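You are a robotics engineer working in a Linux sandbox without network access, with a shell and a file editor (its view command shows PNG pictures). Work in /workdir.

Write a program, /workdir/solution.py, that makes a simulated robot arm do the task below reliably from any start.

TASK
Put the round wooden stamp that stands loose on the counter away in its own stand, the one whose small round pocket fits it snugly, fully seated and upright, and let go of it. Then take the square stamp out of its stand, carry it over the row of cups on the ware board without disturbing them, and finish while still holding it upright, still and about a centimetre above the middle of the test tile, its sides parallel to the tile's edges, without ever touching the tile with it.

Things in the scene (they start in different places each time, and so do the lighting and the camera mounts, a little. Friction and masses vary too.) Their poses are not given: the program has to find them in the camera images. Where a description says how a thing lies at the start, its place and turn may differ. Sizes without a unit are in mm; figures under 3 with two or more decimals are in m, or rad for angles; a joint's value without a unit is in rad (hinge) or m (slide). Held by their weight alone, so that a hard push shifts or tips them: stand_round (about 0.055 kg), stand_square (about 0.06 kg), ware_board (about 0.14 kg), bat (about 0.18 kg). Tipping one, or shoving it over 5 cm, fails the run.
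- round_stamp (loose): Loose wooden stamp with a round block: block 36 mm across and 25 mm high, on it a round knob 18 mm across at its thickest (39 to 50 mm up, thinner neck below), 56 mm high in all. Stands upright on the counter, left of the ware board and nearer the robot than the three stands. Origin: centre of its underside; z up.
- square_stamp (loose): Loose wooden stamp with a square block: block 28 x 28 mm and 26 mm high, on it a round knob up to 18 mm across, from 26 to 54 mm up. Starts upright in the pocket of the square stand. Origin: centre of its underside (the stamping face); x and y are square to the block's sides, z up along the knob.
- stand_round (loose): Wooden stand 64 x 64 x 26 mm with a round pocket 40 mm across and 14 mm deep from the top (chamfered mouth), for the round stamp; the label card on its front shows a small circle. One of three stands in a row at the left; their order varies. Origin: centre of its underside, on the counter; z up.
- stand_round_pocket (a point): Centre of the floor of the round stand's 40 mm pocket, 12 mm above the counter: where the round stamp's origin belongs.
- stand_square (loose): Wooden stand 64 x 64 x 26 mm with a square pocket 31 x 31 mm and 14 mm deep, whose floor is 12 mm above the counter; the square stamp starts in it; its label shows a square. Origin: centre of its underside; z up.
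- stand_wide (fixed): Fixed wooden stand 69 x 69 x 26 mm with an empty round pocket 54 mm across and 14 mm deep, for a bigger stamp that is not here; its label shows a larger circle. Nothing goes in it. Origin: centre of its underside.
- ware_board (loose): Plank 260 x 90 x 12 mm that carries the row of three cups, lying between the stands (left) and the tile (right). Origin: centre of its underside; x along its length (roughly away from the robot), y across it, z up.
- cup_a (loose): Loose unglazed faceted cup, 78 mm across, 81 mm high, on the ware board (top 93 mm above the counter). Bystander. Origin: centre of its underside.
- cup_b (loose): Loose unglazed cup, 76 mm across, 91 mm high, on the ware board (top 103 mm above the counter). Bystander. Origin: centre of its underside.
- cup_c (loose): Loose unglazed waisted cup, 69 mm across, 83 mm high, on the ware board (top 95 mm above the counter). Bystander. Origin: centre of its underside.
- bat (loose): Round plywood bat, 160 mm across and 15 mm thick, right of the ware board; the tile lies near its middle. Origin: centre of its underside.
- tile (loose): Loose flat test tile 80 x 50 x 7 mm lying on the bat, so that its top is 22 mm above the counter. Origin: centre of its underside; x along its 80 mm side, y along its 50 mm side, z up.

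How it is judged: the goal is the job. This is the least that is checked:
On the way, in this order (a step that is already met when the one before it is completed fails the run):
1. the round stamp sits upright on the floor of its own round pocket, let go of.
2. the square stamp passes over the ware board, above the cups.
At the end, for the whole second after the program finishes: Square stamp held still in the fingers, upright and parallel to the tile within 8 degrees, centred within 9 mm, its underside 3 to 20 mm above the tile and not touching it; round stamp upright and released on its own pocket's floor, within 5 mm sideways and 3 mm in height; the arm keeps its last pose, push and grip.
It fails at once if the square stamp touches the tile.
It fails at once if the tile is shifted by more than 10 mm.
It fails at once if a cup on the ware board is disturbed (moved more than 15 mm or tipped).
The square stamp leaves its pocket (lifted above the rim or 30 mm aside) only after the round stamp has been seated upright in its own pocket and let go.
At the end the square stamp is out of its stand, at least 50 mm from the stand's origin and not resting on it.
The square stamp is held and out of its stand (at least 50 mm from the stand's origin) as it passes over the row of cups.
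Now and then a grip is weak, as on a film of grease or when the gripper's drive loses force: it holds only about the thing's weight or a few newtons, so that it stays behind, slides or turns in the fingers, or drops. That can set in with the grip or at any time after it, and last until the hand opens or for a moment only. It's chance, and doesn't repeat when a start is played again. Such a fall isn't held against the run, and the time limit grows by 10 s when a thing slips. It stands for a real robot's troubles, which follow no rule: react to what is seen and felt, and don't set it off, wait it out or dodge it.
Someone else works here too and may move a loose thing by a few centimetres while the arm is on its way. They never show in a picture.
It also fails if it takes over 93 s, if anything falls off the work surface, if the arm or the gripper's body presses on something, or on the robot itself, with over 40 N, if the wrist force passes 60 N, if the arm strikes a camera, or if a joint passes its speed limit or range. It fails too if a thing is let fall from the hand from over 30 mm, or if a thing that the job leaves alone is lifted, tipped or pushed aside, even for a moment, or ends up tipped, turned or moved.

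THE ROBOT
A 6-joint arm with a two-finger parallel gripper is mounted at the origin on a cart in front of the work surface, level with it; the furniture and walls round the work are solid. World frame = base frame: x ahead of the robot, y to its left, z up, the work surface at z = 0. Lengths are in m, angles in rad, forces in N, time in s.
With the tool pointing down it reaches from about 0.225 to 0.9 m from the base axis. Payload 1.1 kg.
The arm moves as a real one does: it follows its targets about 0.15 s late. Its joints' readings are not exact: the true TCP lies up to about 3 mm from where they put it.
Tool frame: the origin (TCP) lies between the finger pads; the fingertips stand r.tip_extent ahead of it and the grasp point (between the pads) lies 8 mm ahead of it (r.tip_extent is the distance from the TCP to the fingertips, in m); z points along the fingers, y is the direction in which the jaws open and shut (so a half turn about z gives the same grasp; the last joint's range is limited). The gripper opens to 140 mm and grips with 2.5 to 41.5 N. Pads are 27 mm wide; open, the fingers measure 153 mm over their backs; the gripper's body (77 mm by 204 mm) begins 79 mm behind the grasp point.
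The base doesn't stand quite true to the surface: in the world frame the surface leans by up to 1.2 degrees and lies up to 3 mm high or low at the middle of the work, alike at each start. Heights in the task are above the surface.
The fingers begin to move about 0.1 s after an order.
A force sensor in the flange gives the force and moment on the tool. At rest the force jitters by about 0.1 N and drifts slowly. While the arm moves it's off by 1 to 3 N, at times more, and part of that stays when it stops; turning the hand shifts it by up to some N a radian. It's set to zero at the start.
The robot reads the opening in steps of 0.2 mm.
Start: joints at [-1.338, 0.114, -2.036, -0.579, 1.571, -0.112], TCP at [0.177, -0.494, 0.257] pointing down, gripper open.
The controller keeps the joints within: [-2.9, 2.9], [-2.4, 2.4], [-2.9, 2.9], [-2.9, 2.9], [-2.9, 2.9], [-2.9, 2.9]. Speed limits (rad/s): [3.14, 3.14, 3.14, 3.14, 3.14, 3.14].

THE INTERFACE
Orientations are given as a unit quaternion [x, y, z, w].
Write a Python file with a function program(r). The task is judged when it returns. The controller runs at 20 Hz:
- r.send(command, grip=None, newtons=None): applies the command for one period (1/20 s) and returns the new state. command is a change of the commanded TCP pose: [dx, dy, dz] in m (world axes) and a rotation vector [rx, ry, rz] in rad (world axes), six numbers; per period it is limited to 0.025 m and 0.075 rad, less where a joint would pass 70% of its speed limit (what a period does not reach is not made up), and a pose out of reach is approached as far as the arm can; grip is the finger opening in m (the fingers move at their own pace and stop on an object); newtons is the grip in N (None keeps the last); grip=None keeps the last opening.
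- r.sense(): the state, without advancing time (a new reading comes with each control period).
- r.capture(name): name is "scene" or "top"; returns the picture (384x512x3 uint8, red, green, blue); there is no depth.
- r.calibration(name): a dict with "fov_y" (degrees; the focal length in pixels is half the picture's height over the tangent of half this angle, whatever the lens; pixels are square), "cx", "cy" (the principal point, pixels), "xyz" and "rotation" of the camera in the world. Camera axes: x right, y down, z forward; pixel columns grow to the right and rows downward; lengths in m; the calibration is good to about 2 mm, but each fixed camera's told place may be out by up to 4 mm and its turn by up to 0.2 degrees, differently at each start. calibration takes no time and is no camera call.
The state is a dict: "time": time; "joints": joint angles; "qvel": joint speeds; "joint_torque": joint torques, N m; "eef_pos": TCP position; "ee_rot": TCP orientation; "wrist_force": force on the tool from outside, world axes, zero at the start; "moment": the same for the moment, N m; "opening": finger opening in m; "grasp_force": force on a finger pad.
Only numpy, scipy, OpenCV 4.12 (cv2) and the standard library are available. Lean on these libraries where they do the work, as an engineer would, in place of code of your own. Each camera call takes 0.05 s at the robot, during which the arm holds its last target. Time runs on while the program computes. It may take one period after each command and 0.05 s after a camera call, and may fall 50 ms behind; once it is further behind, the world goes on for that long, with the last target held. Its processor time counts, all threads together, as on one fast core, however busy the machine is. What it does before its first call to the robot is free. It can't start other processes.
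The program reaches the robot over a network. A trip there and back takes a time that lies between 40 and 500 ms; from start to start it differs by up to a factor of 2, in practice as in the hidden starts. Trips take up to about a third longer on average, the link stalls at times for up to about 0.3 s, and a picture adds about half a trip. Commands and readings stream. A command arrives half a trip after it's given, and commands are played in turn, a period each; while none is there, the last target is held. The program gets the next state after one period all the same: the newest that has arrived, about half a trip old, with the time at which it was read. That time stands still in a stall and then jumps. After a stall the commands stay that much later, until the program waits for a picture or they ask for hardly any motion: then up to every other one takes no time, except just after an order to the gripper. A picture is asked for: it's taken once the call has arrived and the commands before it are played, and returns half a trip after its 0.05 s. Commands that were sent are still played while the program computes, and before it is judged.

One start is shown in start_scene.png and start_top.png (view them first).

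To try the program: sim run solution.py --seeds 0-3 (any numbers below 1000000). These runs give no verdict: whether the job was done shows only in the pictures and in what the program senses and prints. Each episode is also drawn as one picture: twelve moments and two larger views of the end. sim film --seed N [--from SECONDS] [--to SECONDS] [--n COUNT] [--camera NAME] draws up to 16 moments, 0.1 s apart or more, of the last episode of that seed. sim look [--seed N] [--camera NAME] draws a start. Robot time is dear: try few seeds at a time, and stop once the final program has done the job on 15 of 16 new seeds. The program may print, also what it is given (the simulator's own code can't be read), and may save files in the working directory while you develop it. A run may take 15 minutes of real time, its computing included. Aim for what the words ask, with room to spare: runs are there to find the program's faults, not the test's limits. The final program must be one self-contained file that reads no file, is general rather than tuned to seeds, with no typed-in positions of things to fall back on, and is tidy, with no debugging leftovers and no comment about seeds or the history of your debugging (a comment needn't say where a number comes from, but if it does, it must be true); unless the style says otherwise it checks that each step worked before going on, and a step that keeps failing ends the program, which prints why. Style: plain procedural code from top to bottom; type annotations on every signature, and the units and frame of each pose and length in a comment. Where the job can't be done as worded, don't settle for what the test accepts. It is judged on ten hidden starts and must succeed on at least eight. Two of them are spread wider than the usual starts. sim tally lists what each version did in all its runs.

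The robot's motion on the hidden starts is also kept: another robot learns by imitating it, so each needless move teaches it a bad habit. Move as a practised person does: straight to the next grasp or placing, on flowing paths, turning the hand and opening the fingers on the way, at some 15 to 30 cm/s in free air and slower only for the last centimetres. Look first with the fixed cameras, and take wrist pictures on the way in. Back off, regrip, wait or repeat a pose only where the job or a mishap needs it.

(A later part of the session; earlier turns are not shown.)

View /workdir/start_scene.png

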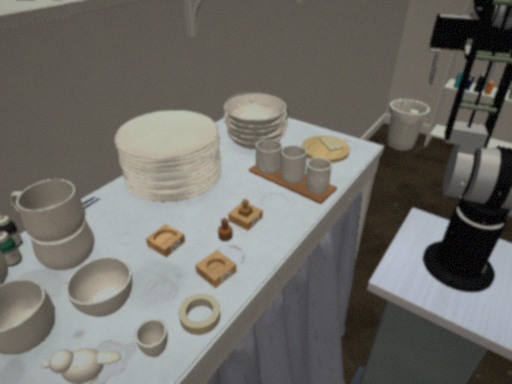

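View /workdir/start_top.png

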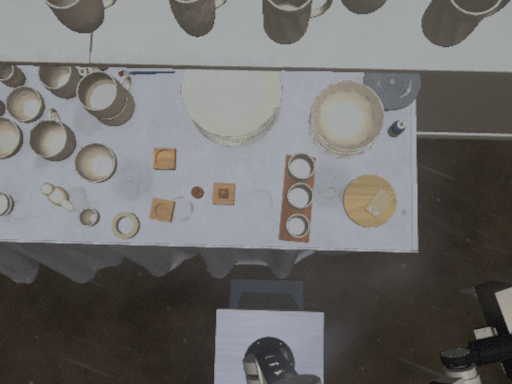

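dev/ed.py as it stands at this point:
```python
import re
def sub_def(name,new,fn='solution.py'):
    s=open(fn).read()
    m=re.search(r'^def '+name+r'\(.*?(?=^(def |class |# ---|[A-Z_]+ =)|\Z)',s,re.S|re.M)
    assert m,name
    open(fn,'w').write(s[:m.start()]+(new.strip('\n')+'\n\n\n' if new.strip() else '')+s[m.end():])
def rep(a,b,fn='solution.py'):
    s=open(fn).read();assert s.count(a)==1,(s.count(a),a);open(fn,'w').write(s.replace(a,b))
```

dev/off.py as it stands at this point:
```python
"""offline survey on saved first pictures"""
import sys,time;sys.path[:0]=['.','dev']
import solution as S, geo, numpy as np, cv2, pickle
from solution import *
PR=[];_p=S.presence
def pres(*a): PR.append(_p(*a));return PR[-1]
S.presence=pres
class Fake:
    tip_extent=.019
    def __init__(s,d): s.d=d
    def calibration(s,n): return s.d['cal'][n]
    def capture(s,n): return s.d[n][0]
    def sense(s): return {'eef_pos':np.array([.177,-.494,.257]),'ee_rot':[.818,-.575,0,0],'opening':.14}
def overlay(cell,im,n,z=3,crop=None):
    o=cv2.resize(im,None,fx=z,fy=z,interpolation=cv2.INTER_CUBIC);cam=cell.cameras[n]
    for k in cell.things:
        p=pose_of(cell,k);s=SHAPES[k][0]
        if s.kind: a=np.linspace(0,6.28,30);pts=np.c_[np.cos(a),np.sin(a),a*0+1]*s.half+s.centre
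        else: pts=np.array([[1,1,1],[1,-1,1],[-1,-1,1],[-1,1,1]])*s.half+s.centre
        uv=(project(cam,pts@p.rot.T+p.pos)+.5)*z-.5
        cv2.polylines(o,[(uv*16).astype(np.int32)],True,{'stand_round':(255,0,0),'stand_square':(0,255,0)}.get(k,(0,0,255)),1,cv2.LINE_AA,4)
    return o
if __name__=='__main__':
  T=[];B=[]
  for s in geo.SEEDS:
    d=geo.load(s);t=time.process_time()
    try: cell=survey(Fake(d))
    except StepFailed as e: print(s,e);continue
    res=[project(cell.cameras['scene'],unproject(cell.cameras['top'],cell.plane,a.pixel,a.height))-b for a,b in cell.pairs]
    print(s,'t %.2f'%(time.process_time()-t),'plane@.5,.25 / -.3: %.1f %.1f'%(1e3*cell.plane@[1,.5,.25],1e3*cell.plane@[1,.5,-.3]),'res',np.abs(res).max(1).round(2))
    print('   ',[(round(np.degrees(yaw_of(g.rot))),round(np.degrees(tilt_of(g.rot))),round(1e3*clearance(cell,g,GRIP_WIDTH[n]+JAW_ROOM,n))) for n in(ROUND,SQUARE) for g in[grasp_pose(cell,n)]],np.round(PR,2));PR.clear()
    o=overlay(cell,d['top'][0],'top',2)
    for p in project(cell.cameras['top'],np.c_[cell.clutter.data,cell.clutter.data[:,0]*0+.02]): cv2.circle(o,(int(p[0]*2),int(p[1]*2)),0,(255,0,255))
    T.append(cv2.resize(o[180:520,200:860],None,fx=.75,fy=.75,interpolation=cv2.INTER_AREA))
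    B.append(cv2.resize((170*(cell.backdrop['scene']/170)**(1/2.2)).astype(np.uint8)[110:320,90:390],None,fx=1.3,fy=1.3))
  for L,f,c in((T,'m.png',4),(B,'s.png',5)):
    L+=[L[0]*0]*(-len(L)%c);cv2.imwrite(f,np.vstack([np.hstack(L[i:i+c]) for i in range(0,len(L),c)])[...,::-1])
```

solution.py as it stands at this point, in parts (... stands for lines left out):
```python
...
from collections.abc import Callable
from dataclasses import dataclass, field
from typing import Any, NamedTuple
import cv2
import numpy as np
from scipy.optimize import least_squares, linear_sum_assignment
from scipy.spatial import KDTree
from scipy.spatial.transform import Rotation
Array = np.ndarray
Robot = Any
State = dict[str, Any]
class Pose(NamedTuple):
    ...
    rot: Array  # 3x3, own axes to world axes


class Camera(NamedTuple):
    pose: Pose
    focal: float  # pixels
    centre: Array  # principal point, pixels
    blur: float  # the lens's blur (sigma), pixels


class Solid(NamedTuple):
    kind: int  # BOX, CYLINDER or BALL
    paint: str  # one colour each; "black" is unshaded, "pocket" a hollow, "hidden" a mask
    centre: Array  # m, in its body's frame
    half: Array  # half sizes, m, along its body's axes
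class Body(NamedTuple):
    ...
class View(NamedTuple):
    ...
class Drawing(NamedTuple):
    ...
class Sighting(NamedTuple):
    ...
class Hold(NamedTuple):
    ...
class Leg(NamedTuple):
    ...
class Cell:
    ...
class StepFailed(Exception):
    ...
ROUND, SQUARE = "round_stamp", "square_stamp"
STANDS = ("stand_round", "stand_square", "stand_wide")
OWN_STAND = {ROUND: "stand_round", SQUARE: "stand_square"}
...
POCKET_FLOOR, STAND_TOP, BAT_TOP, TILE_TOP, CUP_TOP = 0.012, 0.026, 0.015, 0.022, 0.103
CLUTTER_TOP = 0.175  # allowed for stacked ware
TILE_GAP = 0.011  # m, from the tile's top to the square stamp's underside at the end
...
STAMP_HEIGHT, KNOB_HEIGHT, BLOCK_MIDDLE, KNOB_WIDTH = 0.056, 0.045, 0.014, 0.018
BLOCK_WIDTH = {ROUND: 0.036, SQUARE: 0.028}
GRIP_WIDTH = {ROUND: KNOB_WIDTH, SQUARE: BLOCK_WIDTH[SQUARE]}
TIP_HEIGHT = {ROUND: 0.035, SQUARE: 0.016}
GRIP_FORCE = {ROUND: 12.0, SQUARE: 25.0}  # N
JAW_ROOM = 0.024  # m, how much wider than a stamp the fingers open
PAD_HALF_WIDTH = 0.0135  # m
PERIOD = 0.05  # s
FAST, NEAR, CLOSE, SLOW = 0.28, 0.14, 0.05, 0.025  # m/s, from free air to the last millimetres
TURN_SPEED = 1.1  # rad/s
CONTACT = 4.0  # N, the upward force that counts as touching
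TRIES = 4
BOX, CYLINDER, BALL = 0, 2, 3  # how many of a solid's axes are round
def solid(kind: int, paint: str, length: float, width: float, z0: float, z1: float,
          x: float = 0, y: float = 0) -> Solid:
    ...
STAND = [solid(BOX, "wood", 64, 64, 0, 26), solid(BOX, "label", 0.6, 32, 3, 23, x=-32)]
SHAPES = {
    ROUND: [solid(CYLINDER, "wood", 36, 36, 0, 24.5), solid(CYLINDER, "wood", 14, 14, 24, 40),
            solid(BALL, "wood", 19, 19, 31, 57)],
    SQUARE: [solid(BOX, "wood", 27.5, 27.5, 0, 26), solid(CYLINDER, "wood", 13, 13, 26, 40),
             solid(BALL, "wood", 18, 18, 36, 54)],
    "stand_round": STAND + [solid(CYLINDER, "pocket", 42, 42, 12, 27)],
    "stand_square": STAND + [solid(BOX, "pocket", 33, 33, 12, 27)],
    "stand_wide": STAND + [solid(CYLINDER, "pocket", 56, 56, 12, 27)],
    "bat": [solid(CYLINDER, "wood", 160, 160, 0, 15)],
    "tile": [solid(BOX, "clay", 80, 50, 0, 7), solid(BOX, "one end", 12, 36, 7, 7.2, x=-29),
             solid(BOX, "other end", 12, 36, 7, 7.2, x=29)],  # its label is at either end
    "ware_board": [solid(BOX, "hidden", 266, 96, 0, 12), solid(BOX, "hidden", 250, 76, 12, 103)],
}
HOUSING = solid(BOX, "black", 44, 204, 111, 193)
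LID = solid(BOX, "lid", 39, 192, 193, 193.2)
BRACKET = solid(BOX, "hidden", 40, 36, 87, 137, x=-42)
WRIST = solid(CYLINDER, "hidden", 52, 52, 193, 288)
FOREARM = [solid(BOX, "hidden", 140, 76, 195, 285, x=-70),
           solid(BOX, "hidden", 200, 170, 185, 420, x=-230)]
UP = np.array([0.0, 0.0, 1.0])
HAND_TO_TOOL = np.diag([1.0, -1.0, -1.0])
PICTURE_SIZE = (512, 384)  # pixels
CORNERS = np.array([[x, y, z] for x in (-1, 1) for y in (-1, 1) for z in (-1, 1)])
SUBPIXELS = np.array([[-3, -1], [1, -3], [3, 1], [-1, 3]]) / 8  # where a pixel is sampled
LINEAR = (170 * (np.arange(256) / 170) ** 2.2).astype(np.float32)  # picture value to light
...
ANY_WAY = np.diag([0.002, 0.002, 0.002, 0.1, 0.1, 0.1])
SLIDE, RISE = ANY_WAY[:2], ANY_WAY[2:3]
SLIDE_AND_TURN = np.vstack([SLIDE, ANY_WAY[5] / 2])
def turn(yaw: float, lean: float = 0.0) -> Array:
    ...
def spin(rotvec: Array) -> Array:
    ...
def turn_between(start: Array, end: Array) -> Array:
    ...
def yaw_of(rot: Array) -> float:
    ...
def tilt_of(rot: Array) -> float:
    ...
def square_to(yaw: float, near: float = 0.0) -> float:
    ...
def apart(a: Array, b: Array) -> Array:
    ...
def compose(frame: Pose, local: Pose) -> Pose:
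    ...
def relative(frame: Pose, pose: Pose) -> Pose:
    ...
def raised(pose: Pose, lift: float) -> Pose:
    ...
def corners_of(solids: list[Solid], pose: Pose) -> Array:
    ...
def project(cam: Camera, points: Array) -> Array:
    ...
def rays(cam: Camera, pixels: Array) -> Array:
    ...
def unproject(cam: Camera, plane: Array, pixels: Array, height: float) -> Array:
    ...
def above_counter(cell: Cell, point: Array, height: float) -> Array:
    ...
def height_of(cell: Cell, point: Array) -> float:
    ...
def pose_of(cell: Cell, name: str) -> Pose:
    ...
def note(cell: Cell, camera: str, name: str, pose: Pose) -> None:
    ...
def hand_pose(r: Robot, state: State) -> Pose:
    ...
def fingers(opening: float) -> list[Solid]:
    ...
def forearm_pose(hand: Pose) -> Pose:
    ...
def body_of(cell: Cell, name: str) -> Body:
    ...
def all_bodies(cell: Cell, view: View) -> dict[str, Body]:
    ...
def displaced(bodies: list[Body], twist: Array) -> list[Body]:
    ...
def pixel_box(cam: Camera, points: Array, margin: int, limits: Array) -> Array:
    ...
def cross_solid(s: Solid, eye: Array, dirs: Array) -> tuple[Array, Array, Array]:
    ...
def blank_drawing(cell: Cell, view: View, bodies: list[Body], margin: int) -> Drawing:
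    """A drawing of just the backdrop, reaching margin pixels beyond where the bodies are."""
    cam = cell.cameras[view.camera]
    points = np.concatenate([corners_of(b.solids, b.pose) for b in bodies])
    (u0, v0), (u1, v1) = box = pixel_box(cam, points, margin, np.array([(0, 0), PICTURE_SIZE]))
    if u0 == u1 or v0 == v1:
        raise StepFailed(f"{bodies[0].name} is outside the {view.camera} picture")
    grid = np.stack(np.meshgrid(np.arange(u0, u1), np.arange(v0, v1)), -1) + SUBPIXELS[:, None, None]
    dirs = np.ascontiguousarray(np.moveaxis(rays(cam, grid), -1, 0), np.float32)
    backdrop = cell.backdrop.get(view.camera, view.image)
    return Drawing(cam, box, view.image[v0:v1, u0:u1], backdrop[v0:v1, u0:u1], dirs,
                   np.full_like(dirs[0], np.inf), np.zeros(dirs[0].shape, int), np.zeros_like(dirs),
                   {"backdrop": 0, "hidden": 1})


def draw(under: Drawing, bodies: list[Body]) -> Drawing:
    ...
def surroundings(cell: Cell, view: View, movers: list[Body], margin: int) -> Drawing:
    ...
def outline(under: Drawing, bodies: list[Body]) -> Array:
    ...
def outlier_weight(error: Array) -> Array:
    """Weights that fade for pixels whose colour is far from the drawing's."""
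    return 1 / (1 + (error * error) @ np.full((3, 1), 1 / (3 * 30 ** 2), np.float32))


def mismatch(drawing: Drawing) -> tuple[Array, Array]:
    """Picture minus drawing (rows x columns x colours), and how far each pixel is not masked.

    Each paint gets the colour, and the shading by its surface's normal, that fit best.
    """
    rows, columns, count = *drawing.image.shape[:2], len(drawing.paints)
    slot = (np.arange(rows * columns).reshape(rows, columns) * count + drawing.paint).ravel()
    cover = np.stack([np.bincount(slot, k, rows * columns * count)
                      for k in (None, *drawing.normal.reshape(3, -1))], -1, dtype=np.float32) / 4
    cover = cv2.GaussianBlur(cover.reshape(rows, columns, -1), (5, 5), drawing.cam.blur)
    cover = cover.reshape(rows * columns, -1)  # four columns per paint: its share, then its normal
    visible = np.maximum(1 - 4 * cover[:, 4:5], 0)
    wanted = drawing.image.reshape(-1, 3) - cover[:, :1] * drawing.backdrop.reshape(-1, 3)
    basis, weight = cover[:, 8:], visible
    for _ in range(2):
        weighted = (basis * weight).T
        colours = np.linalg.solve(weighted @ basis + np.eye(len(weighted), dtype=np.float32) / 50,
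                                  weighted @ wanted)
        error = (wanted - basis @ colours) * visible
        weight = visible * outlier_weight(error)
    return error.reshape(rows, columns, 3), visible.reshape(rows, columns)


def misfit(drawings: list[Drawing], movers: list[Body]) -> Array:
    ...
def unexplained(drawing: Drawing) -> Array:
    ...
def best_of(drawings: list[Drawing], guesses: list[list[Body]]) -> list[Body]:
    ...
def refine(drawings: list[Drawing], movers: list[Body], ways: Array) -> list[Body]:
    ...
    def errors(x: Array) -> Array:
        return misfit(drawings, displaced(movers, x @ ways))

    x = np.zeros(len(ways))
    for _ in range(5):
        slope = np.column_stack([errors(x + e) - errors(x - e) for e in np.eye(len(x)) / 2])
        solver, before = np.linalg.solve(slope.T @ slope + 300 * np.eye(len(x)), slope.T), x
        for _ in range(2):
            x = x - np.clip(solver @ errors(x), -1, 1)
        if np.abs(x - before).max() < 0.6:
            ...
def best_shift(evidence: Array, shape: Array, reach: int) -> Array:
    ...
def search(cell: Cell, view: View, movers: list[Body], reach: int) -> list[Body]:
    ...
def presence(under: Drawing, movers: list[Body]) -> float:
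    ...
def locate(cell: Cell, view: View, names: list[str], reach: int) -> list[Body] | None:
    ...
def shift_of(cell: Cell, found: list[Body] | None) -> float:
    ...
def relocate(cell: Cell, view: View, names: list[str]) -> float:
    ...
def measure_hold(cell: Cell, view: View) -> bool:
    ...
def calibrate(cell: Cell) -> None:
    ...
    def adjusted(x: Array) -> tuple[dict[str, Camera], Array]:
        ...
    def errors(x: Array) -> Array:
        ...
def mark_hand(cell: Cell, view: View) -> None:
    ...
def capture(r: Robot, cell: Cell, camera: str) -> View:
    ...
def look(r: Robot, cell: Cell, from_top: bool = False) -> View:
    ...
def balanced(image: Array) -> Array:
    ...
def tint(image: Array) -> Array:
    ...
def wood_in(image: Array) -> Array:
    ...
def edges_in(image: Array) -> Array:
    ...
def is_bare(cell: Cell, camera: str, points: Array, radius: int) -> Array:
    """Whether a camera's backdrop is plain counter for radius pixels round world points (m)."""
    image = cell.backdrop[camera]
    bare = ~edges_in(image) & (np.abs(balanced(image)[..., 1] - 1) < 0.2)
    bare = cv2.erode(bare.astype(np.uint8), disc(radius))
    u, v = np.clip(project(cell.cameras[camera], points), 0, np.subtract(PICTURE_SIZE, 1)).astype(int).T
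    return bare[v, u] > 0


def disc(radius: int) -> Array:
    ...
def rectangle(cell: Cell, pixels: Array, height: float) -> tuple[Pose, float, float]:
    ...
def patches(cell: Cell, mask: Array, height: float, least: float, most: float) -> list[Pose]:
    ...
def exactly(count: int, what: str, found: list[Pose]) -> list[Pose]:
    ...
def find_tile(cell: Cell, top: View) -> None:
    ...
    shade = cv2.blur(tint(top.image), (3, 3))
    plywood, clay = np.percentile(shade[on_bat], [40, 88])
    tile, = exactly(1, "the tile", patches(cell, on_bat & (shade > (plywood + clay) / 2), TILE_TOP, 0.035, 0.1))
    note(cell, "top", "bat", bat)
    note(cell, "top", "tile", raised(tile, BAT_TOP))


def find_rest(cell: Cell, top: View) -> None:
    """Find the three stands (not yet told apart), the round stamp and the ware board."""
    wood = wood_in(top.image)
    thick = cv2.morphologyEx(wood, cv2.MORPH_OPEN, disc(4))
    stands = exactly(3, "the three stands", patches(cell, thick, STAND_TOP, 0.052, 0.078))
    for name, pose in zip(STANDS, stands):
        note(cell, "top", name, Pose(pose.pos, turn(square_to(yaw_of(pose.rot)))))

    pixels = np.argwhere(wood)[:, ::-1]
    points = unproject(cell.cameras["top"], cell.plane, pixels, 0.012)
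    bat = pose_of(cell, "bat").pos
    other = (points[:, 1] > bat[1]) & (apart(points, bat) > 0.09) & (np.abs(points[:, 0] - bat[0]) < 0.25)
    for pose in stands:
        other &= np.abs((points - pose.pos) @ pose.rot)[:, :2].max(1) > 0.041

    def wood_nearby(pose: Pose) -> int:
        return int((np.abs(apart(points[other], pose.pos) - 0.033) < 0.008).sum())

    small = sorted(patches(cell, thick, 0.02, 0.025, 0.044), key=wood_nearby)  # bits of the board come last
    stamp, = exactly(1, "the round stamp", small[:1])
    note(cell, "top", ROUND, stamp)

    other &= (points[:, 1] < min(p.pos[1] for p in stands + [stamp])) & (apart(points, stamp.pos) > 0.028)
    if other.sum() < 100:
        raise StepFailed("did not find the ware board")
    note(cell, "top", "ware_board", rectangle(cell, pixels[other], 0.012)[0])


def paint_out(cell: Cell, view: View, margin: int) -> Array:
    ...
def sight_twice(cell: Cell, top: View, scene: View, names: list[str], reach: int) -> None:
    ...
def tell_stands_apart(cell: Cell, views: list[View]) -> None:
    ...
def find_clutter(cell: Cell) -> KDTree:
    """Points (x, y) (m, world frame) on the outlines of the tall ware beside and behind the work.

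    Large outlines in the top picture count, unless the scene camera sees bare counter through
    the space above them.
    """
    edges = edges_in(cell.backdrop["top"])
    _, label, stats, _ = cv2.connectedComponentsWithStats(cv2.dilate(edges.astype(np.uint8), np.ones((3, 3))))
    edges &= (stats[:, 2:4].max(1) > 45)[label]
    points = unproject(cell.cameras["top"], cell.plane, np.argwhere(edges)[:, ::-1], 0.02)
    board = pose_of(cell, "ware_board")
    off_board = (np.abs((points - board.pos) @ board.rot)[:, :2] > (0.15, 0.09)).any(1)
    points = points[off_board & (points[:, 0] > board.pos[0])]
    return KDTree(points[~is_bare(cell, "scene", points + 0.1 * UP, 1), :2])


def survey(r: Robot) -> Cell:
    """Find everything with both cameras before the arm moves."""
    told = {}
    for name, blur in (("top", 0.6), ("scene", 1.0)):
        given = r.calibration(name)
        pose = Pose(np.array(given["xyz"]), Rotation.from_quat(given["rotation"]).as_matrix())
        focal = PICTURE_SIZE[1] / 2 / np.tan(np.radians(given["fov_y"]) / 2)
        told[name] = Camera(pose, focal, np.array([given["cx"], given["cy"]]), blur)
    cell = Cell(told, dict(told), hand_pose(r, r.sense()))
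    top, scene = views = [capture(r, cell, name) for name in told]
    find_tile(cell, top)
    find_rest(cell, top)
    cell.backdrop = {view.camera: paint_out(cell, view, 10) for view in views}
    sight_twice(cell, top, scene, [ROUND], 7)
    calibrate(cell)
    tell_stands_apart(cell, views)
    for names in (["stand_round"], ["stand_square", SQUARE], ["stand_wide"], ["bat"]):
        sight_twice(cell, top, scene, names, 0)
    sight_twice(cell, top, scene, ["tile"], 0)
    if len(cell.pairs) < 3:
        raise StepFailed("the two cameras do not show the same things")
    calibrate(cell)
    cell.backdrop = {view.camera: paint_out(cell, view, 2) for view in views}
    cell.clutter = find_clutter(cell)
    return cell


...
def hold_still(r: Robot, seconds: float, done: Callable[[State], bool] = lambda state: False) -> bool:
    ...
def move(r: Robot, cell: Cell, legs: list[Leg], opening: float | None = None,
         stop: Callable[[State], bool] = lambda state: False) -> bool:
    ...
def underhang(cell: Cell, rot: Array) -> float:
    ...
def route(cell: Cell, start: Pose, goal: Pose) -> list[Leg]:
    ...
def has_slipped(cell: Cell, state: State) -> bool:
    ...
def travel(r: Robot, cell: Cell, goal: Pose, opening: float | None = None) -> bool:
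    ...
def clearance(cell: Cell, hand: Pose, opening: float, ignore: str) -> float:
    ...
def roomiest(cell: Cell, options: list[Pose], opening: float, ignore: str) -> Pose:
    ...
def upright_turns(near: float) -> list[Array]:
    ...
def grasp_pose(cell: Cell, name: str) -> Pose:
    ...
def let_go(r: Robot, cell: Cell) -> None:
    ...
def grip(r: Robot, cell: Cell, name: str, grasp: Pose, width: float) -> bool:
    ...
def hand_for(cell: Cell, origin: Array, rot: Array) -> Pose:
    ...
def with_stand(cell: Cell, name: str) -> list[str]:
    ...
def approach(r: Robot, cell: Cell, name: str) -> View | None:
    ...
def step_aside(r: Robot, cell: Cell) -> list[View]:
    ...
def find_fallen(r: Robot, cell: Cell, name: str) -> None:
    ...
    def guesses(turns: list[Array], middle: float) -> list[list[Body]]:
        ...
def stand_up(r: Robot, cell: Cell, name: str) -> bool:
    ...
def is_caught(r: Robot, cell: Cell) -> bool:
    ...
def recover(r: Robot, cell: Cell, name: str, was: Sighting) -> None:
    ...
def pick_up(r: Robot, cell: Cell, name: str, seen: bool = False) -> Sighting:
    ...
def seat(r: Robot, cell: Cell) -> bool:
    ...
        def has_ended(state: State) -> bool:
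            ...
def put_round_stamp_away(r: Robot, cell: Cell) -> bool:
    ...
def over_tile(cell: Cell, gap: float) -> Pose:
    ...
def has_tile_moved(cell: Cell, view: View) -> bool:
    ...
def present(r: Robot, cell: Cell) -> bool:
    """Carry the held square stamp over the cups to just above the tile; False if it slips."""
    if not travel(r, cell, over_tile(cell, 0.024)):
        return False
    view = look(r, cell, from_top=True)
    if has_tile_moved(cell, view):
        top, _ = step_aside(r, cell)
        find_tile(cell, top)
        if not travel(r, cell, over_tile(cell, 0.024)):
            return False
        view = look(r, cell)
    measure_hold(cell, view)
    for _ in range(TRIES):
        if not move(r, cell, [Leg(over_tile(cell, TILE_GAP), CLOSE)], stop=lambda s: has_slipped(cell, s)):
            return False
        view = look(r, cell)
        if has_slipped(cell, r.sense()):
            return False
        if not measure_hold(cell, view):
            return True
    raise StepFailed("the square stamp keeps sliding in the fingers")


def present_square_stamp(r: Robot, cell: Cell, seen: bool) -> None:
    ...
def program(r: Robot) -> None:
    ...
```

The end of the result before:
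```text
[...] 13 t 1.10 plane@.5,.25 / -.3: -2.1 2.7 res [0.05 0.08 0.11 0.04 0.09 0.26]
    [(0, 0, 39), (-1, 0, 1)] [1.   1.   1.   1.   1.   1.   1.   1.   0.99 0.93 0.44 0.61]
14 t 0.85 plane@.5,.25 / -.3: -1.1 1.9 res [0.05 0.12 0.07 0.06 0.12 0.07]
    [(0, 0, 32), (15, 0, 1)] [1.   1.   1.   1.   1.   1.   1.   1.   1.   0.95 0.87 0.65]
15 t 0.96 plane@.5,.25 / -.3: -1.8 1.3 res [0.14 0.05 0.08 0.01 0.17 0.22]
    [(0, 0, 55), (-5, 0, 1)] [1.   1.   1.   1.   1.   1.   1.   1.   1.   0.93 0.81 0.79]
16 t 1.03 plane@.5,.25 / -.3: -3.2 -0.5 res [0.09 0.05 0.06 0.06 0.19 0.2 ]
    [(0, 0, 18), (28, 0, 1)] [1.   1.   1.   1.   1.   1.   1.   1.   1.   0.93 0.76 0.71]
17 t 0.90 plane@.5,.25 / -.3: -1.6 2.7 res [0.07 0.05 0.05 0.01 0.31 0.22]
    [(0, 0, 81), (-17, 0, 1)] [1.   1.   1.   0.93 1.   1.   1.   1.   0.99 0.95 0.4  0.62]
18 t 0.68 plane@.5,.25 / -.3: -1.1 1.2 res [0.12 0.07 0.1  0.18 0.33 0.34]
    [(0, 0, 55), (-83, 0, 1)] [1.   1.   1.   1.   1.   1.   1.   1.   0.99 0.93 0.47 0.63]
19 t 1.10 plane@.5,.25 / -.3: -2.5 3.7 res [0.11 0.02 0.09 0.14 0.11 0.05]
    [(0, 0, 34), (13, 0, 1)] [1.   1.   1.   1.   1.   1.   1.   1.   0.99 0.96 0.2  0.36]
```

```bash
cd /workdir; python3 - <<'E'
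import sys;sys.path.insert(0,'dev')
from ed import *
rep('''    sight_twice(cell, top, scene, ["tile"], 0)
''','''    fit_tile(cell, top)
''')
rep('''def find_rest(''','''def fit_tile(cell: Cell, top: View) -> None:
    """Sharpen the tile's pose in a clear top picture."""
    tile = [body_of(cell, "tile")]
    note(cell, "top", "tile", refine([surroundings(cell, top, tile, 4)], tile, SLIDE_AND_TURN)[0].pose)


def find_rest(''')
rep('''        find_tile(cell, top)
        if not''','''        find_tile(cell, top)
        fit_tile(cell, top)
        if not''')
rep('''    return KDTree(points[~is_bare(cell, "scene", points + 0.1 * UP, 1), :2])''','''    above = points + np.multiply.outer([0.07, 0.085, 0.1, 0.115], UP)[:, None]
    return KDTree(points[~is_bare(cell, "scene", above, 1).any(0), :2])''')
rep('''    u, v = np.clip(project(cell.cameras[camera], points), 0, np.subtract(PICTURE_SIZE, 1)).astype(int).T
    return bare[v, u] > 0''','''    pixels = np.clip(project(cell.cameras[camera], points), 0, np.subtract(PICTURE_SIZE, 1)).astype(int)
    return bare[pixels[..., 1], pixels[..., 0]] > 0''')
f='dev/off.py'
rep("class Fake","_f=S.fit_tile\ndef ft(c,t):\n    a=pose_of(c,'tile');_f(c,t);b=pose_of(c,'tile');print('   tile fit-seg',((b.pos-a.pos)*1e3).round(1),round(np.degrees(yaw_of(b.rot@a.rot.T)),1))\nS.fit_tile=ft\nclass Fake",f)
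rep("o[180:520,200:860]","o[150:490,120:780]",f)
rep(",np.round(PR,2))",",np.round(min(PR),2))",f)
E
OMP_NUM_THREADS=1 python3 dev/off.py | paste - - - | cut -c1-200
```

View /workdir/m.png

```text
   tile fit-seg [-0.5 -0.   0. ] -0.4	0 t 0.98 plane@.5,.25 / -.3: -1.5 1.4 res [0.17 0.13 0.29 0.14 0.13]	    [(0, 0, 32), (-8, 0, 1)] 0.94
   tile fit-seg [ 1.2 -0.6  0. ] 2.3	2 t 1.00 plane@.5,.25 / -.3: -3.2 -0.1 res [0.1  0.09 0.04 0.04 0.03]	    [(0, 0, 22), (-5, 0, 1)] 0.95
   tile fit-seg [-0.2 -0.1  0. ] 0.6	3 t 1.09 plane@.5,.25 / -.3: -2.7 3.5 res [0.08 0.05 0.01 0.08 0.06]	    [(0, 0, 37), (16, 0, 1)] 0.93
   tile fit-seg [ 0.3 -0.1  0. ] -0.0	4 t 1.00 plane@.5,.25 / -.3: -1.8 4.5 res [0.14 0.08 0.02 0.03 0.08]	    [(0, 0, 68), (3, 0, 1)] 0.99
   tile fit-seg [ 0.4  0.8 -0. ] -0.4	5 t 1.08 plane@.5,.25 / -.3: -2.5 4.5 res [0.14 0.08 0.03 0.11 0.07]	    [(0, 0, 34), (5, 0, 1)] 0.96
   tile fit-seg [-0.5  0.3  0. ] -0.5	6 t 0.77 plane@.5,.25 / -.3: -1.0 2.2 res [0.08 0.12 0.02 0.07 0.06]	    [(0, 0, 27), (0, 0, 1)] 0.9
   tile fit-seg [ 0.4 -0.   0. ] -0.3	7 t 0.66 plane@.5,.25 / -.3: -1.7 1.8 res [0.07 0.03 0.03 0.15 0.12]	    [(0, 0, 49), (-1, 0, 1)] 0.97
   tile fit-seg [-0.  -0.2  0. ] 0.6	8 t 0.68 plane@.5,.25 / -.3: -0.7 3.4 res [0.08 0.17 0.36 0.09 0.03]	    [(0, 0, 42), (0, 8, 1)] 0.95
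   tile fit-seg [-0.1 -0.7  0. ] -0.1	9 t 0.73 plane@.5,.25 / -.3: -2.3 1.0 res [0.1  0.04 0.05 0.08 0.04]	    [(0, 0, 39), (9, 24, 1)] 0.97
   tile fit-seg [-0.4 -0.1 -0. ] 1.0	10 t 0.75 plane@.5,.25 / -.3: -1.8 2.5 res [0.09 0.05 0.08 0.02 0.05]	    [(0, 0, 39), (-6, 0, 1)] 0.75
   tile fit-seg [-0.3  0.5  0. ] 0.3	11 t 0.96 plane@.5,.25 / -.3: -2.1 2.9 res [0.02 0.09 0.08 0.07 0.05]	    [(0, 0, 89), (-11, 0, 1)] 0.94
   tile fit-seg [ 1.1 -0.4  0. ] 0.4	12 t 0.93 plane@.5,.25 / -.3: -2.0 3.3 res [0.03 0.05 0.15 0.06 0.12]	    [(0, 0, 73), (-5, 0, 1)] 0.98
   tile fit-seg [ 0.4 -0.4  0. ] 1.2	13 t 0.75 plane@.5,.25 / -.3: -2.1 2.6 res [0.06 0.06 0.07 0.06 0.08]	    [(0, 0, 39), (-1, 0, 1)] 0.93
   tile fit-seg [ 0.3 -0.3  0. ] 0.2	14 t 0.89 plane@.5,.25 / -.3: -1.1 2.0 res [0.04 0.12 0.08 0.06 0.06]	    [(0, 0, 32), (15, 0, 1)] 0.95
   tile fit-seg [0.5 0.8 0. ] -0.0	15 t 0.73 plane@.5,.25 / -.3: -1.9 1.5 res [0.11 0.07 0.06 0.01 0.02]	    [(0, 0, 55), (-5, 0, 1)] 0.93
   tile fit-seg [ 0.8 -0.3  0. ] -0.7	16 t 0.72 plane@.5,.25 / -.3: -3.4 0.1 res [0.07 0.07 0.04 0.09 0.05]	    [(0, 0, 18), (28, 0, 1)] 0.93
   tile fit-seg [-0.6 -0.8  0. ] -1.2	17 t 0.67 plane@.5,.25 / -.3: -1.8 3.2 res [0.07 0.11 0.06 0.05 0.12]	    [(0, 0, 81), (-17, 0, 1)] 0.93
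   tile fit-seg [ 0.1 -0.6  0. ] -0.3	18 t 0.62 plane@.5,.25 / -.3: -1.4 1.9 res [0.09 0.12 0.15 0.17 0.08]	    [(0, 0, 55), (7, 24, 1)] 0.93
   tile fit-seg [ 0.2 -0.6  0. ] 0.4	19 t 0.89 plane@.5,.25 / -.3: -2.5 3.6 res [0.11 0.01 0.09 0.14 0.12]	    [(0, 0, 34), (13, 0, 1)] 0.96
```

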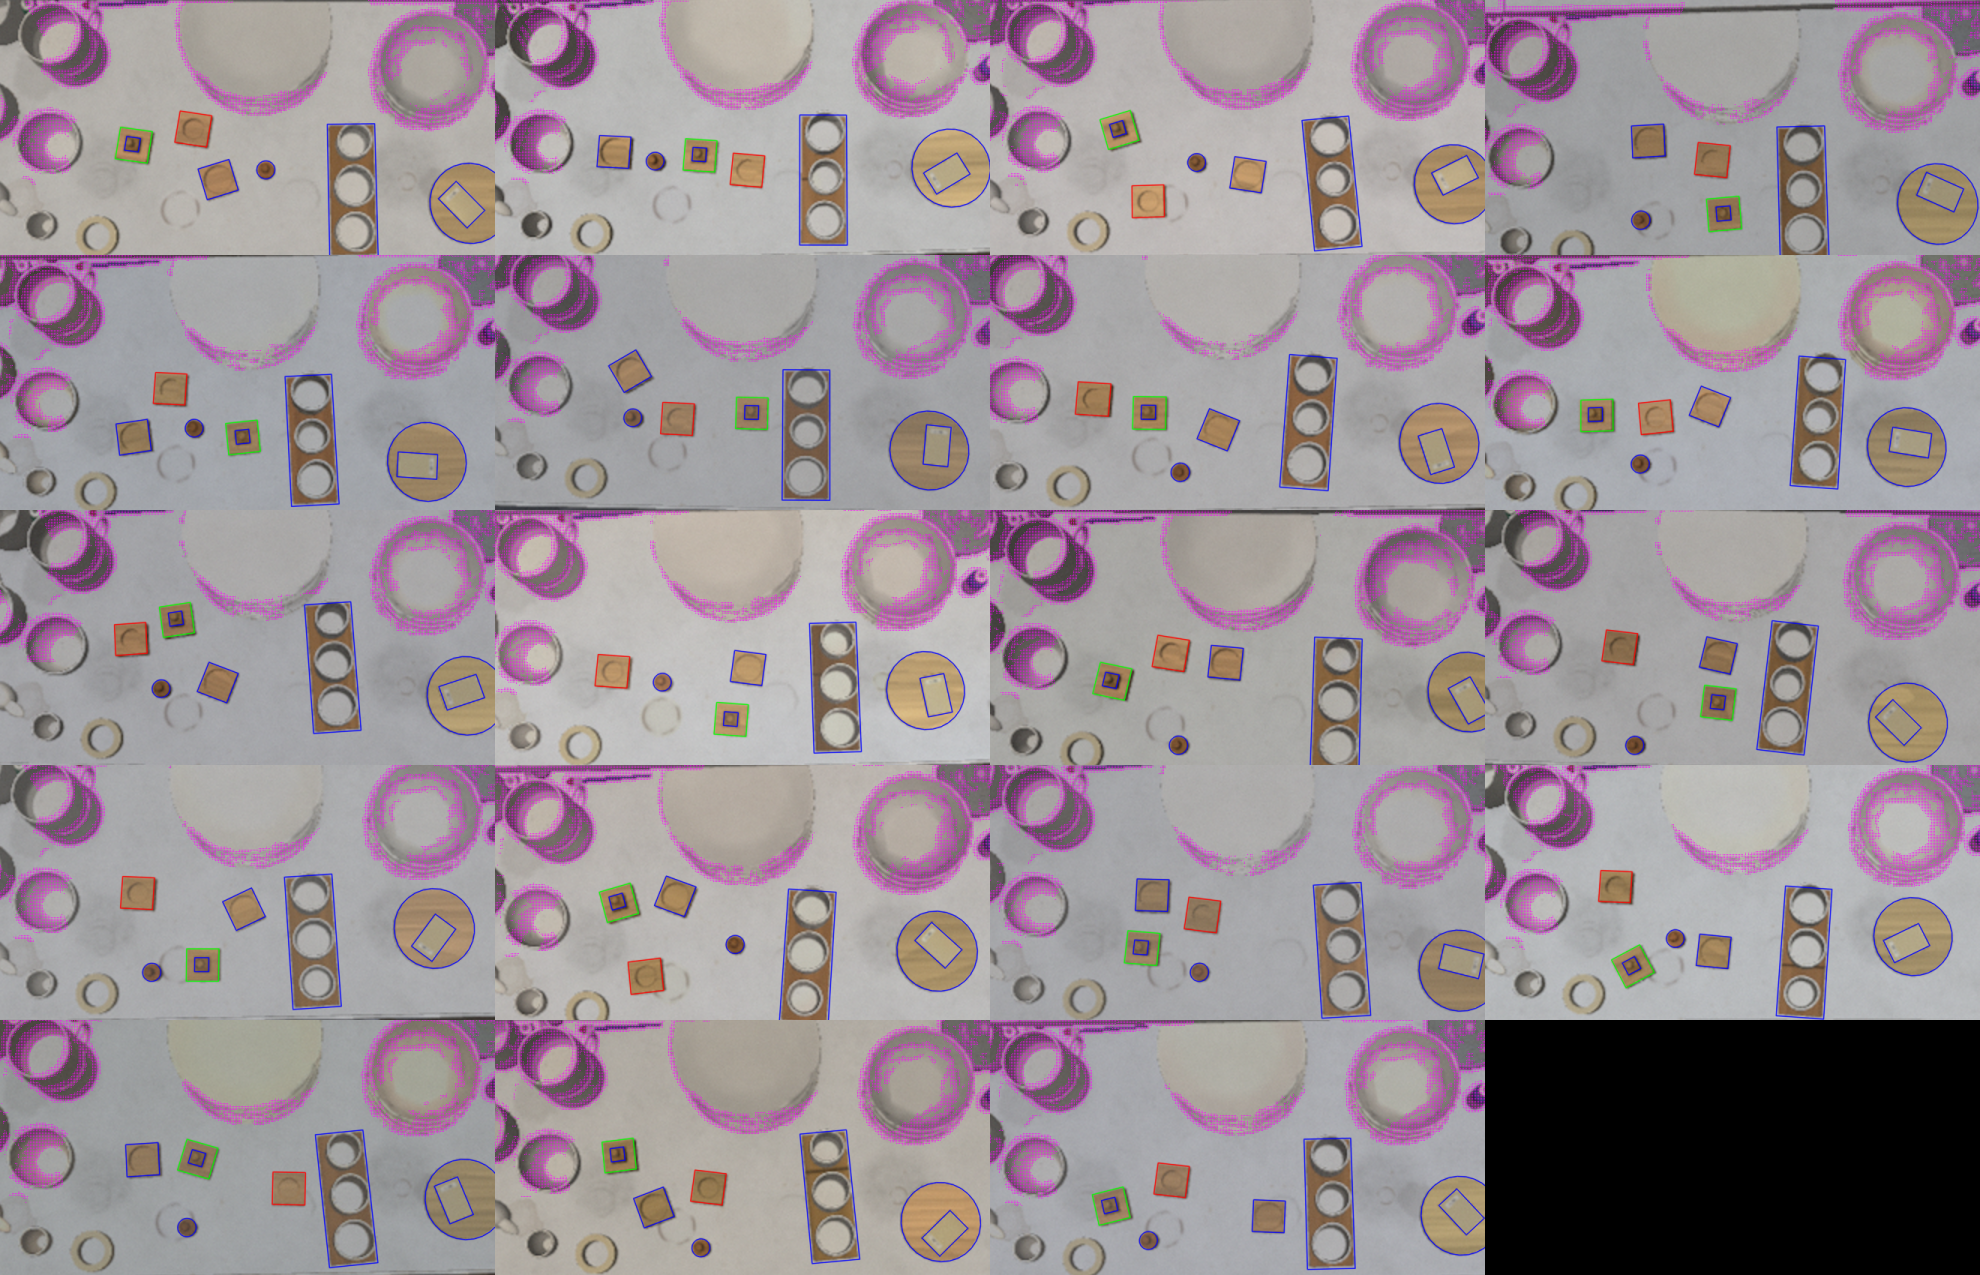

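```bash
cd /workdir; sed -i 's/\[0.07, 0.085, 0.1, 0.115\]/np.arange(0.07, 0.145, 0.01)/' solution.py; cat > dev/t4.py <<'E'
import sys;sys.path[:0]=['.','dev']
from off import *
rng=np.random.default_rng(0)
for s in (0,8,18,3,11):
    d=geo.load(s);r=Fake(d);cell=survey(r)
    print(s,[(round(np.degrees(yaw_of(g.rot))),round(np.degrees(tilt_of(g.rot)))) for n in(ROUND,SQUARE) for g in[grasp_pose(cell,n)]])
    for cam in('top','scene'):
      v=capture(r,cell,cam)
      for names in(['stand_square',SQUARE],['stand_round'],[ROUND]):
        m0=[body_of(cell,n) for n in names];o=[]
        for k in range(6):
            m=displaced(m0,np.r_[rng.normal(0,.002,2),0,0,0,rng.normal(0,.04)]);D=[surroundings(cell,v,m,4)]
            m=refine(D,m,SLIDE_AND_TURN if 'stand' in names[0] else SLIDE);o.append((m[0].pose.pos-m0[0].pose.pos)[:2]*1e3)
        print('  ',cam,names[0],np.round(o,1).tolist())
E
OMP_NUM_THREADS=1 python3 dev/t4.py | grep -v tile
```

```text
0 [(0, 0), (-8, 0)]
   top stand_square [[0.6, 0.9], [0.7, 1.1], [1.0, 1.4], [-1.4, -0.8], [0.4, 1.4], [-0.3, -0.3]]
   top stand_round [[0.3, 0.1], [0.3, -0.0], [0.4, 0.1], [-0.7, 0.1], [-0.2, 0.1], [0.4, 0.1]]
   top round_stamp [[-0.4, -0.0], [0.5, 0.0], [0.5, 0.1], [0.1, 0.1], [2.7, 1.8], [-0.3, -0.1]]
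   scene stand_square [[0.3, 0.6], [0.4, 0.5], [0.3, 0.6], [0.1, 0.6], [0.5, 0.6], [0.3, 0.6]]
   scene stand_round [[-0.1, -0.3], [-0.2, -0.2], [-0.1, -0.3], [-0.1, -0.2], [-0.1, -0.3], [-0.1, -0.3]]
   scene round_stamp [[-0.1, -0.4], [-0.3, -0.2], [-0.0, -0.5], [-0.2, -0.3], [-0.1, -0.4], [-0.1, -0.4]]
8 [(0, 0), (0, 0)]
   top stand_square [[-0.2, 2.2], [0.4, 2.2], [0.6, 2.3], [0.5, 2.3], [0.7, 2.2], [-1.9, 0.7]]
   top stand_round [[0.0, 0.3], [0.0, 0.1], [0.1, 0.6], [0.0, 0.4], [-0.2, 0.3], [0.2, 0.4]]
   top round_stamp [[0.2, -0.0], [0.0, 0.0], [-0.1, 0.2], [-0.1, 0.0], [0.2, 0.1], [0.0, 0.1]]
   scene stand_square [[0.2, 0.8], [0.2, 0.8], [0.4, 0.9], [0.2, 1.1], [0.3, 0.9], [0.3, 0.8]]
   scene stand_round [[0.1, -0.9], [0.1, -0.7], [0.0, -0.6], [0.1, -0.8], [0.2, -0.7], [0.3, -0.8]]
   scene round_stamp [[-0.2, 0.1], [0.2, -0.5], [0.6, -0.6], [-0.0, -0.2], [0.1, -0.2], [0.5, -0.5]]
18 [(0, 0), (7, 8)]
   top stand_square [[0.1, 0.0], [3.9, 0.4], [-0.2, 0.3], [0.1, 0.2], [-0.0, -0.1], [-1.8, 1.5]]
   top stand_round [[0.0, -0.1], [0.2, 0.1], [0.3, 0.3], [0.3, 0.4], [0.3, 0.4], [0.2, 0.4]]
   top round_stamp [[0.1, -0.1], [0.1, -0.1], [-1.0, 3.6], [-0.0, -0.2], [-0.0, 0.1], [-0.1, -0.5]]
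   scene stand_square [[0.1, -0.3], [-0.0, -0.4], [0.0, -0.4], [-0.0, -0.3], [-0.0, -0.3], [0.0, -0.4]]
   scene stand_round [[-0.3, 0.4], [-0.3, 0.4], [-0.3, 0.4], [-0.3, 0.4], [-0.3, 0.4], [-0.4, 0.4]]
   scene round_stamp [[-0.2, -0.2], [0.0, -0.3], [-0.1, -0.2], [0.0, -0.4], [-0.2, -0.1], [-0.2, -0.1]]
3 [(0, 0), (16, 0)]
   top stand_square [[0.1, 0.1], [-0.2, 0.0], [0.4, -2.1], [-0.2, 0.2], [-0.0, -0.2], [-2.9, -1.2]]
   top stand_round [[1.8, 0.3], [-0.3, 0.1], [0.1, 0.2], [-0.1, 0.1], [0.3, 0.1], [0.0, 0.2]]
   top round_stamp [[-0.2, 0.1], [-0.3, -0.2], [-0.2, -0.5], [-0.0, 0.1], [0.1, 0.2], [-0.1, -0.1]]
   scene stand_square [[-0.0, 0.1], [-0.2, 0.0], [-0.1, 0.1], [-0.0, 0.0], [-0.0, 0.1], [-0.2, 0.2]]
   scene stand_round [[0.1, 0.1], [0.1, 0.1], [-0.1, 0.2], [-0.0, 0.2], [-0.2, 0.3], [0.0, 0.2]]
   scene round_stamp [[0.1, -0.3], [0.2, -0.3], [0.1, -0.3], [0.1, -0.3], [0.2, -0.3], [0.2, -0.3]]
11 [(0, 0), (-11, 0)]
   top stand_square [[0.8, 0.4], [0.2, 0.0], [-0.0, -0.1], [0.3, 0.1], [1.1, 1.5], [0.3, 0.4]]
   top stand_round [[0.4, 0.3], [0.2, 0.2], [0.1, 0.3], [0.2, 0.1], [-0.1, 0.3], [0.3, 0.2]]
   top round_stamp [[-0.1, -0.2], [-0.0, -0.0], [0.0, 0.4], [-0.9, -5.6], [0.0, 0.2], [-0.1, -0.4]]
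   scene stand_square [[-0.2, 0.0], [-0.2, -0.0], [-0.2, -0.0], [-0.4, 0.0], [-0.2, -0.0], [-0.2, -0.0]]
   scene stand_round [[0.3, 0.1], [0.3, 0.1], [0.2, 0.2], [0.2, 0.2], [0.2, 0.1], [0.2, 0.1]]
   scene round_stamp [[-0.2, 0.3], [-0.2, 0.3], [-0.2, 0.3], [0.1, -0.1], [-0.2, 0.2], [-0.0, 0.1]]
```

```bash
cd /workdir; python3 - <<'E'
import sys;sys.path.insert(0,'dev')
from ed import *
rep('''    blur: float  # the lens's blur (sigma), pixels
''','''    softening: float  # the blur (sigma, pixels) that brings its pictures up to FIT_BLUR
''')
rep('''    backdrop = cell.backdrop.get(view.camera, view.image)
    return Drawing(cam, box, view.image[v0:v1, u0:u1], backdrop[v0:v1, u0:u1], dirs,
                   np.full_like(dirs[0], np.inf), np.zeros(dirs[0].shape, int), np.zeros_like(dirs),
                   {"backdrop": 0, "hidden": 1})''','''    image, backdrop = (cv2.GaussianBlur(picture[v0:v1, u0:u1], (5, 5), cam.softening)
                       for picture in (view.image, cell.backdrop.get(view.camera, view.image)))
    return Drawing(cam, box, image, backdrop, dirs, np.full_like(dirs[0], np.inf),
                   np.zeros(dirs[0].shape, int), np.zeros_like(dirs), {"backdrop": 0, "hidden": 1})''')
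rep("(5, 5), drawing.cam.blur)","(5, 5), FIT_BLUR)")
rep('''for name, blur in (("top", 0.6), ("scene", 1.0)):''','''for name, softening in (("top", 0.95), ("scene", 0.45)):''')
rep('given["cy"]]), blur)','given["cy"]]), softening)')
rep('''LINEAR = ''','''FIT_BLUR = 1.15  # sigma, pixels: pictures and drawings are compared at this blur
LINEAR = ''')
rep("(3 * 30 ** 2)","(3 * 40 ** 2)")
rep("max() < 0.6:","max() < 0.4:")
E
OMP_NUM_THREADS=1 python3 dev/t4.py | grep -v tile;OMP_NUM_THREADS=1 python3 dev/off.py | paste - - - | cut -c1-200
```

```text
0 [(0, 0), (-8, 0)]
   top stand_square [[0.1, 0.1], [0.1, -0.0], [0.0, -0.0], [-0.0, 0.1], [0.1, 0.0], [0.0, 0.1]]
   top stand_round [[0.3, -0.1], [0.3, -0.1], [0.4, -0.1], [0.1, -0.1], [0.1, -0.1], [0.1, 0.0]]
   top round_stamp [[0.1, -0.1], [0.3, -0.0], [0.5, -0.0], [0.1, 0.0], [0.2, -0.1], [0.1, -0.1]]
   scene stand_square [[-0.4, 0.0], [-0.3, 0.0], [-0.4, 0.0], [-0.4, 0.0], [-0.3, 0.0], [-0.4, 0.0]]
   scene stand_round [[0.6, 0.1], [0.5, 0.1], [0.5, 0.1], [0.6, 0.1], [0.6, 0.1], [0.6, 0.1]]
   scene round_stamp [[0.2, -0.3], [0.2, -0.3], [0.2, -0.3], [0.2, -0.3], [0.2, -0.2], [0.2, -0.2]]
8 [(0, 0), (1, 0)]
   top stand_square [[0.1, -0.0], [0.1, -0.0], [0.1, 0.0], [0.2, 0.0], [0.1, -0.0], [0.1, 0.0]]
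   top stand_round [[0.1, 0.0], [0.0, 0.0], [0.0, 0.0], [0.0, 0.0], [0.1, -0.1], [0.0, -0.0]]
   top round_stamp [[0.1, 0.1], [0.1, 0.1], [0.0, 0.2], [-0.0, 0.1], [0.2, 0.1], [-0.1, 0.1]]
   scene stand_square [[-0.0, -0.3], [-0.0, -0.3], [0.0, -0.2], [-0.1, -0.2], [-0.0, -0.3], [0.0, -0.4]]
   scene stand_round [[0.2, -0.1], [0.1, -0.1], [0.2, -0.0], [0.0, -0.1], [0.0, -0.0], [0.2, -0.1]]
   scene round_stamp [[-0.2, 0.5], [0.0, 0.3], [0.0, 0.3], [0.1, 0.3], [0.0, 0.4], [0.0, 0.3]]
18 [(0, 0), (7, 8)]
   top stand_square [[0.0, 0.0], [0.1, -0.0], [0.0, -0.0], [0.0, -0.0], [0.0, -0.0], [-0.1, 0.0]]
   top stand_round [[0.0, 0.0], [0.0, -0.0], [0.1, -0.0], [0.1, -0.0], [0.1, -0.0], [-0.0, -0.0]]
   top round_stamp [[0.1, 0.2], [0.1, 0.1], [0.1, 0.1], [0.1, 0.1], [0.1, 0.2], [0.1, -0.1]]
   scene stand_square [[0.1, -0.2], [0.1, -0.2], [0.1, -0.3], [0.1, -0.2], [0.1, -0.3], [0.1, -0.2]]
   scene stand_round [[-0.5, 0.2], [-0.5, 0.2], [-0.5, 0.2], [-0.5, 0.3], [-0.5, 0.2], [-0.5, 0.2]]
   scene round_stamp [[0.1, 0.0], [0.1, -0.1], [0.1, 0.1], [0.1, -0.0], [0.0, 0.0], [0.0, 0.0]]
3 [(0, 0), (16, 0)]
   top stand_square [[-0.1, 0.0], [-0.1, 0.1], [-0.1, -0.0], [-0.1, 0.1], [-0.1, 0.1], [-0.1, -0.0]]
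   top stand_round [[0.4, 0.1], [-0.1, -0.1], [0.3, 0.1], [0.4, 0.0], [0.4, 0.1], [0.1, 0.0]]
   top round_stamp [[-0.0, -0.0], [-0.0, -0.1], [-0.1, -0.1], [0.0, -0.0], [0.1, 0.0], [-0.0, -0.0]]
   scene stand_square [[-0.1, 0.0], [-0.2, 0.0], [-0.1, 0.0], [-0.1, 0.0], [-0.1, 0.0], [-0.1, 0.0]]
   scene stand_round [[0.2, 0.2], [0.2, 0.3], [0.1, 0.3], [0.1, 0.3], [0.2, 0.3], [0.2, 0.2]]
   scene round_stamp [[0.1, -0.4], [0.1, -0.3], [0.1, -0.3], [0.1, -0.3], [0.1, -0.3], [0.1, -0.3]]
11 [(0, 0), (-11, 0)]
   top stand_square [[0.0, -0.0], [0.1, -0.1], [0.2, -0.1], [0.1, -0.0], [0.1, 0.0], [0.2, 0.0]]
   top stand_round [[0.1, -0.0], [0.0, -0.1], [0.0, 0.1], [0.1, -0.1], [-0.0, -0.0], [0.0, -0.1]]
   top round_stamp [[-0.1, -0.1], [-0.0, -0.1], [-0.1, 0.2], [-0.0, -0.2], [-0.1, 0.1], [-0.1, -0.1]]
   scene stand_square [[-0.1, -0.1], [-0.1, -0.2], [-0.1, -0.2], [-0.2, -0.2], [-0.1, -0.1], [-0.1, -0.2]]
   scene stand_round [[0.2, 0.1], [0.2, 0.1], [0.2, 0.1], [0.2, 0.1], [0.2, 0.1], [0.2, 0.0]]
   scene round_stamp [[-0.1, 0.1], [-0.0, 0.0], [-0.0, -0.0], [0.1, -0.1], [-0.0, 0.0], [0.1, -0.1]]
   tile fit-seg [-0.6  0.4  0. ] -0.4	0 t 1.09 plane@.5,.25 / -.3: -1.9 1.1 res [0.06 0.19 0.12 0.08 0.01]	    [(0, 0, 32), (-8, 0, 1)] 0.94
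   tile fit-seg [ 3.  -0.7  0. ] 7.3	2 t 1.15 plane@.5,.25 / -.3: -3.1 -0.1 res [0.08 0.05 0.06 0.02 0.07]	    [(0, 0, 22), (-6, 0, 1)] 0.95
   tile fit-seg [-1.  -0.7  0. ] -0.2	3 t 1.25 plane@.5,.25 / -.3: -2.7 3.5 res [0.05 0.11 0.02 0.07 0.06]	    [(0, 0, 38), (16, 0, 1)] 0.92
   tile fit-seg [-0.4 -0.4  0. ] 0.2	4 t 1.16 plane@.5,.25 / -.3: -2.0 4.8 res [0.02 0.08 0.09 0.05 0.13]	    [(0, 0, 68), (3, 0, 1)] 0.98
   tile fit-seg [0.3 0.7 0. ] -0.8	5 t 1.23 plane@.5,.25 / -.3: -2.3 4.3 res [0.1  0.09 0.04 0.09 0.07]	    [(0, 0, 34), (6, 0, 1)] 0.96
   tile fit-seg [-1.1  0.   0. ] -1.0	6 t 0.74 plane@.5,.25 / -.3: -1.1 2.2 res [0.08 0.12 0.06 0.04 0.05]	    [(0, 0, 27), (-1, 0, 1)] 0.9
   tile fit-seg [1.4 0.3 0. ] 0.2	7 t 0.73 plane@.5,.25 / -.3: -1.8 1.7 res [0.18 0.05 0.04 0.26 0.11]	    [(0, 0, 49), (-1, 0, 1)] 0.97
   tile fit-seg [-0.6 -0.1  0. ] 0.7	8 t 0.70 plane@.5,.25 / -.3: -1.2 3.1 res [0.1  0.02 0.09 0.09 0.15]	    [(0, 0, 42), (1, 0, 1)] 0.94
   tile fit-seg [ 1.  -0.2  0. ] 0.8	9 t 0.69 plane@.5,.25 / -.3: -2.8 1.4 res [0.08 0.05 0.01 0.07 0.03]	    [(0, 0, 38), (9, 16, 1)] 0.96
   tile fit-seg [-0.7 -0.4  0. ] 1.7	10 t 0.78 plane@.5,.25 / -.3: -1.9 2.5 res [0.01 0.05 0.12 0.02 0.08]	    [(0, 0, 40), (-6, 0, 1)] 0.74
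   tile fit-seg [-0.8  0.7  0. ] -0.6	11 t 0.82 plane@.5,.25 / -.3: -2.2 3.0 res [0.02 0.07 0.07 0.07 0.07]	    [(0, 0, 89), (-11, 0, 1)] 0.94
   tile fit-seg [ 0.5 -0.9  0. ] -1.8	12 t 0.89 plane@.5,.25 / -.3: -1.9 3.3 res [0.03 0.05 0.08 0.06 0.08]	    [(0, 0, 73), (-5, 0, 1)] 0.97
   tile fit-seg [-0.3 -1.9  0. ] -0.6	13 t 0.85 plane@.5,.25 / -.3: -2.4 3.1 res [0.12 0.06 0.13 0.14 0.05]	    [(0, 0, 39), (-1, 0, 1)] 0.92
   tile fit-seg [-0.5 -0.1  0. ] 1.1	14 t 0.97 plane@.5,.25 / -.3: -1.1 2.1 res [0.02 0.11 0.07 0.11 0.06]	    [(0, 0, 32), (15, 0, 1)] 0.95
   tile fit-seg [0.4 0.6 0. ] -0.3	15 t 1.24 plane@.5,.25 / -.3: -2.0 1.6 res [0.17 0.13 0.08 0.03 0.02]	    [(0, 0, 55), (-5, 0, 1)] 0.93
   tile fit-seg [ 0.9 -0.3  0. ] -0.3	16 t 1.16 plane@.5,.25 / -.3: -3.3 0.0 res [0.06 0.07 0.16 0.13 0.09]	    [(0, 0, 18), (28, 0, 1)] 0.93
   tile fit-seg [ 0.4 -0.5  0. ] -0.9	17 t 1.18 plane@.5,.25 / -.3: -1.9 3.2 res [0.03 0.18 0.05 0.07 0.16]	    [(0, 0, 81), (-17, 0, 1)] 0.92
   tile fit-seg [-0.1  0.   0. ] -1.1	18 t 1.09 plane@.5,.25 / -.3: -1.4 1.8 res [0.03 0.13 0.11 0.08 0.07]	    [(0, 0, 56), (7, 8, 1)] 0.92
   tile fit-seg [-0.2 -1.  -0. ] 2.3	19 t 0.96 plane@.5,.25 / -.3: -2.5 3.5 res [0.06 0.09 0.14 0.11 0.12]	    [(0, 0, 34), (13, 0, 1)] 0.95
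```

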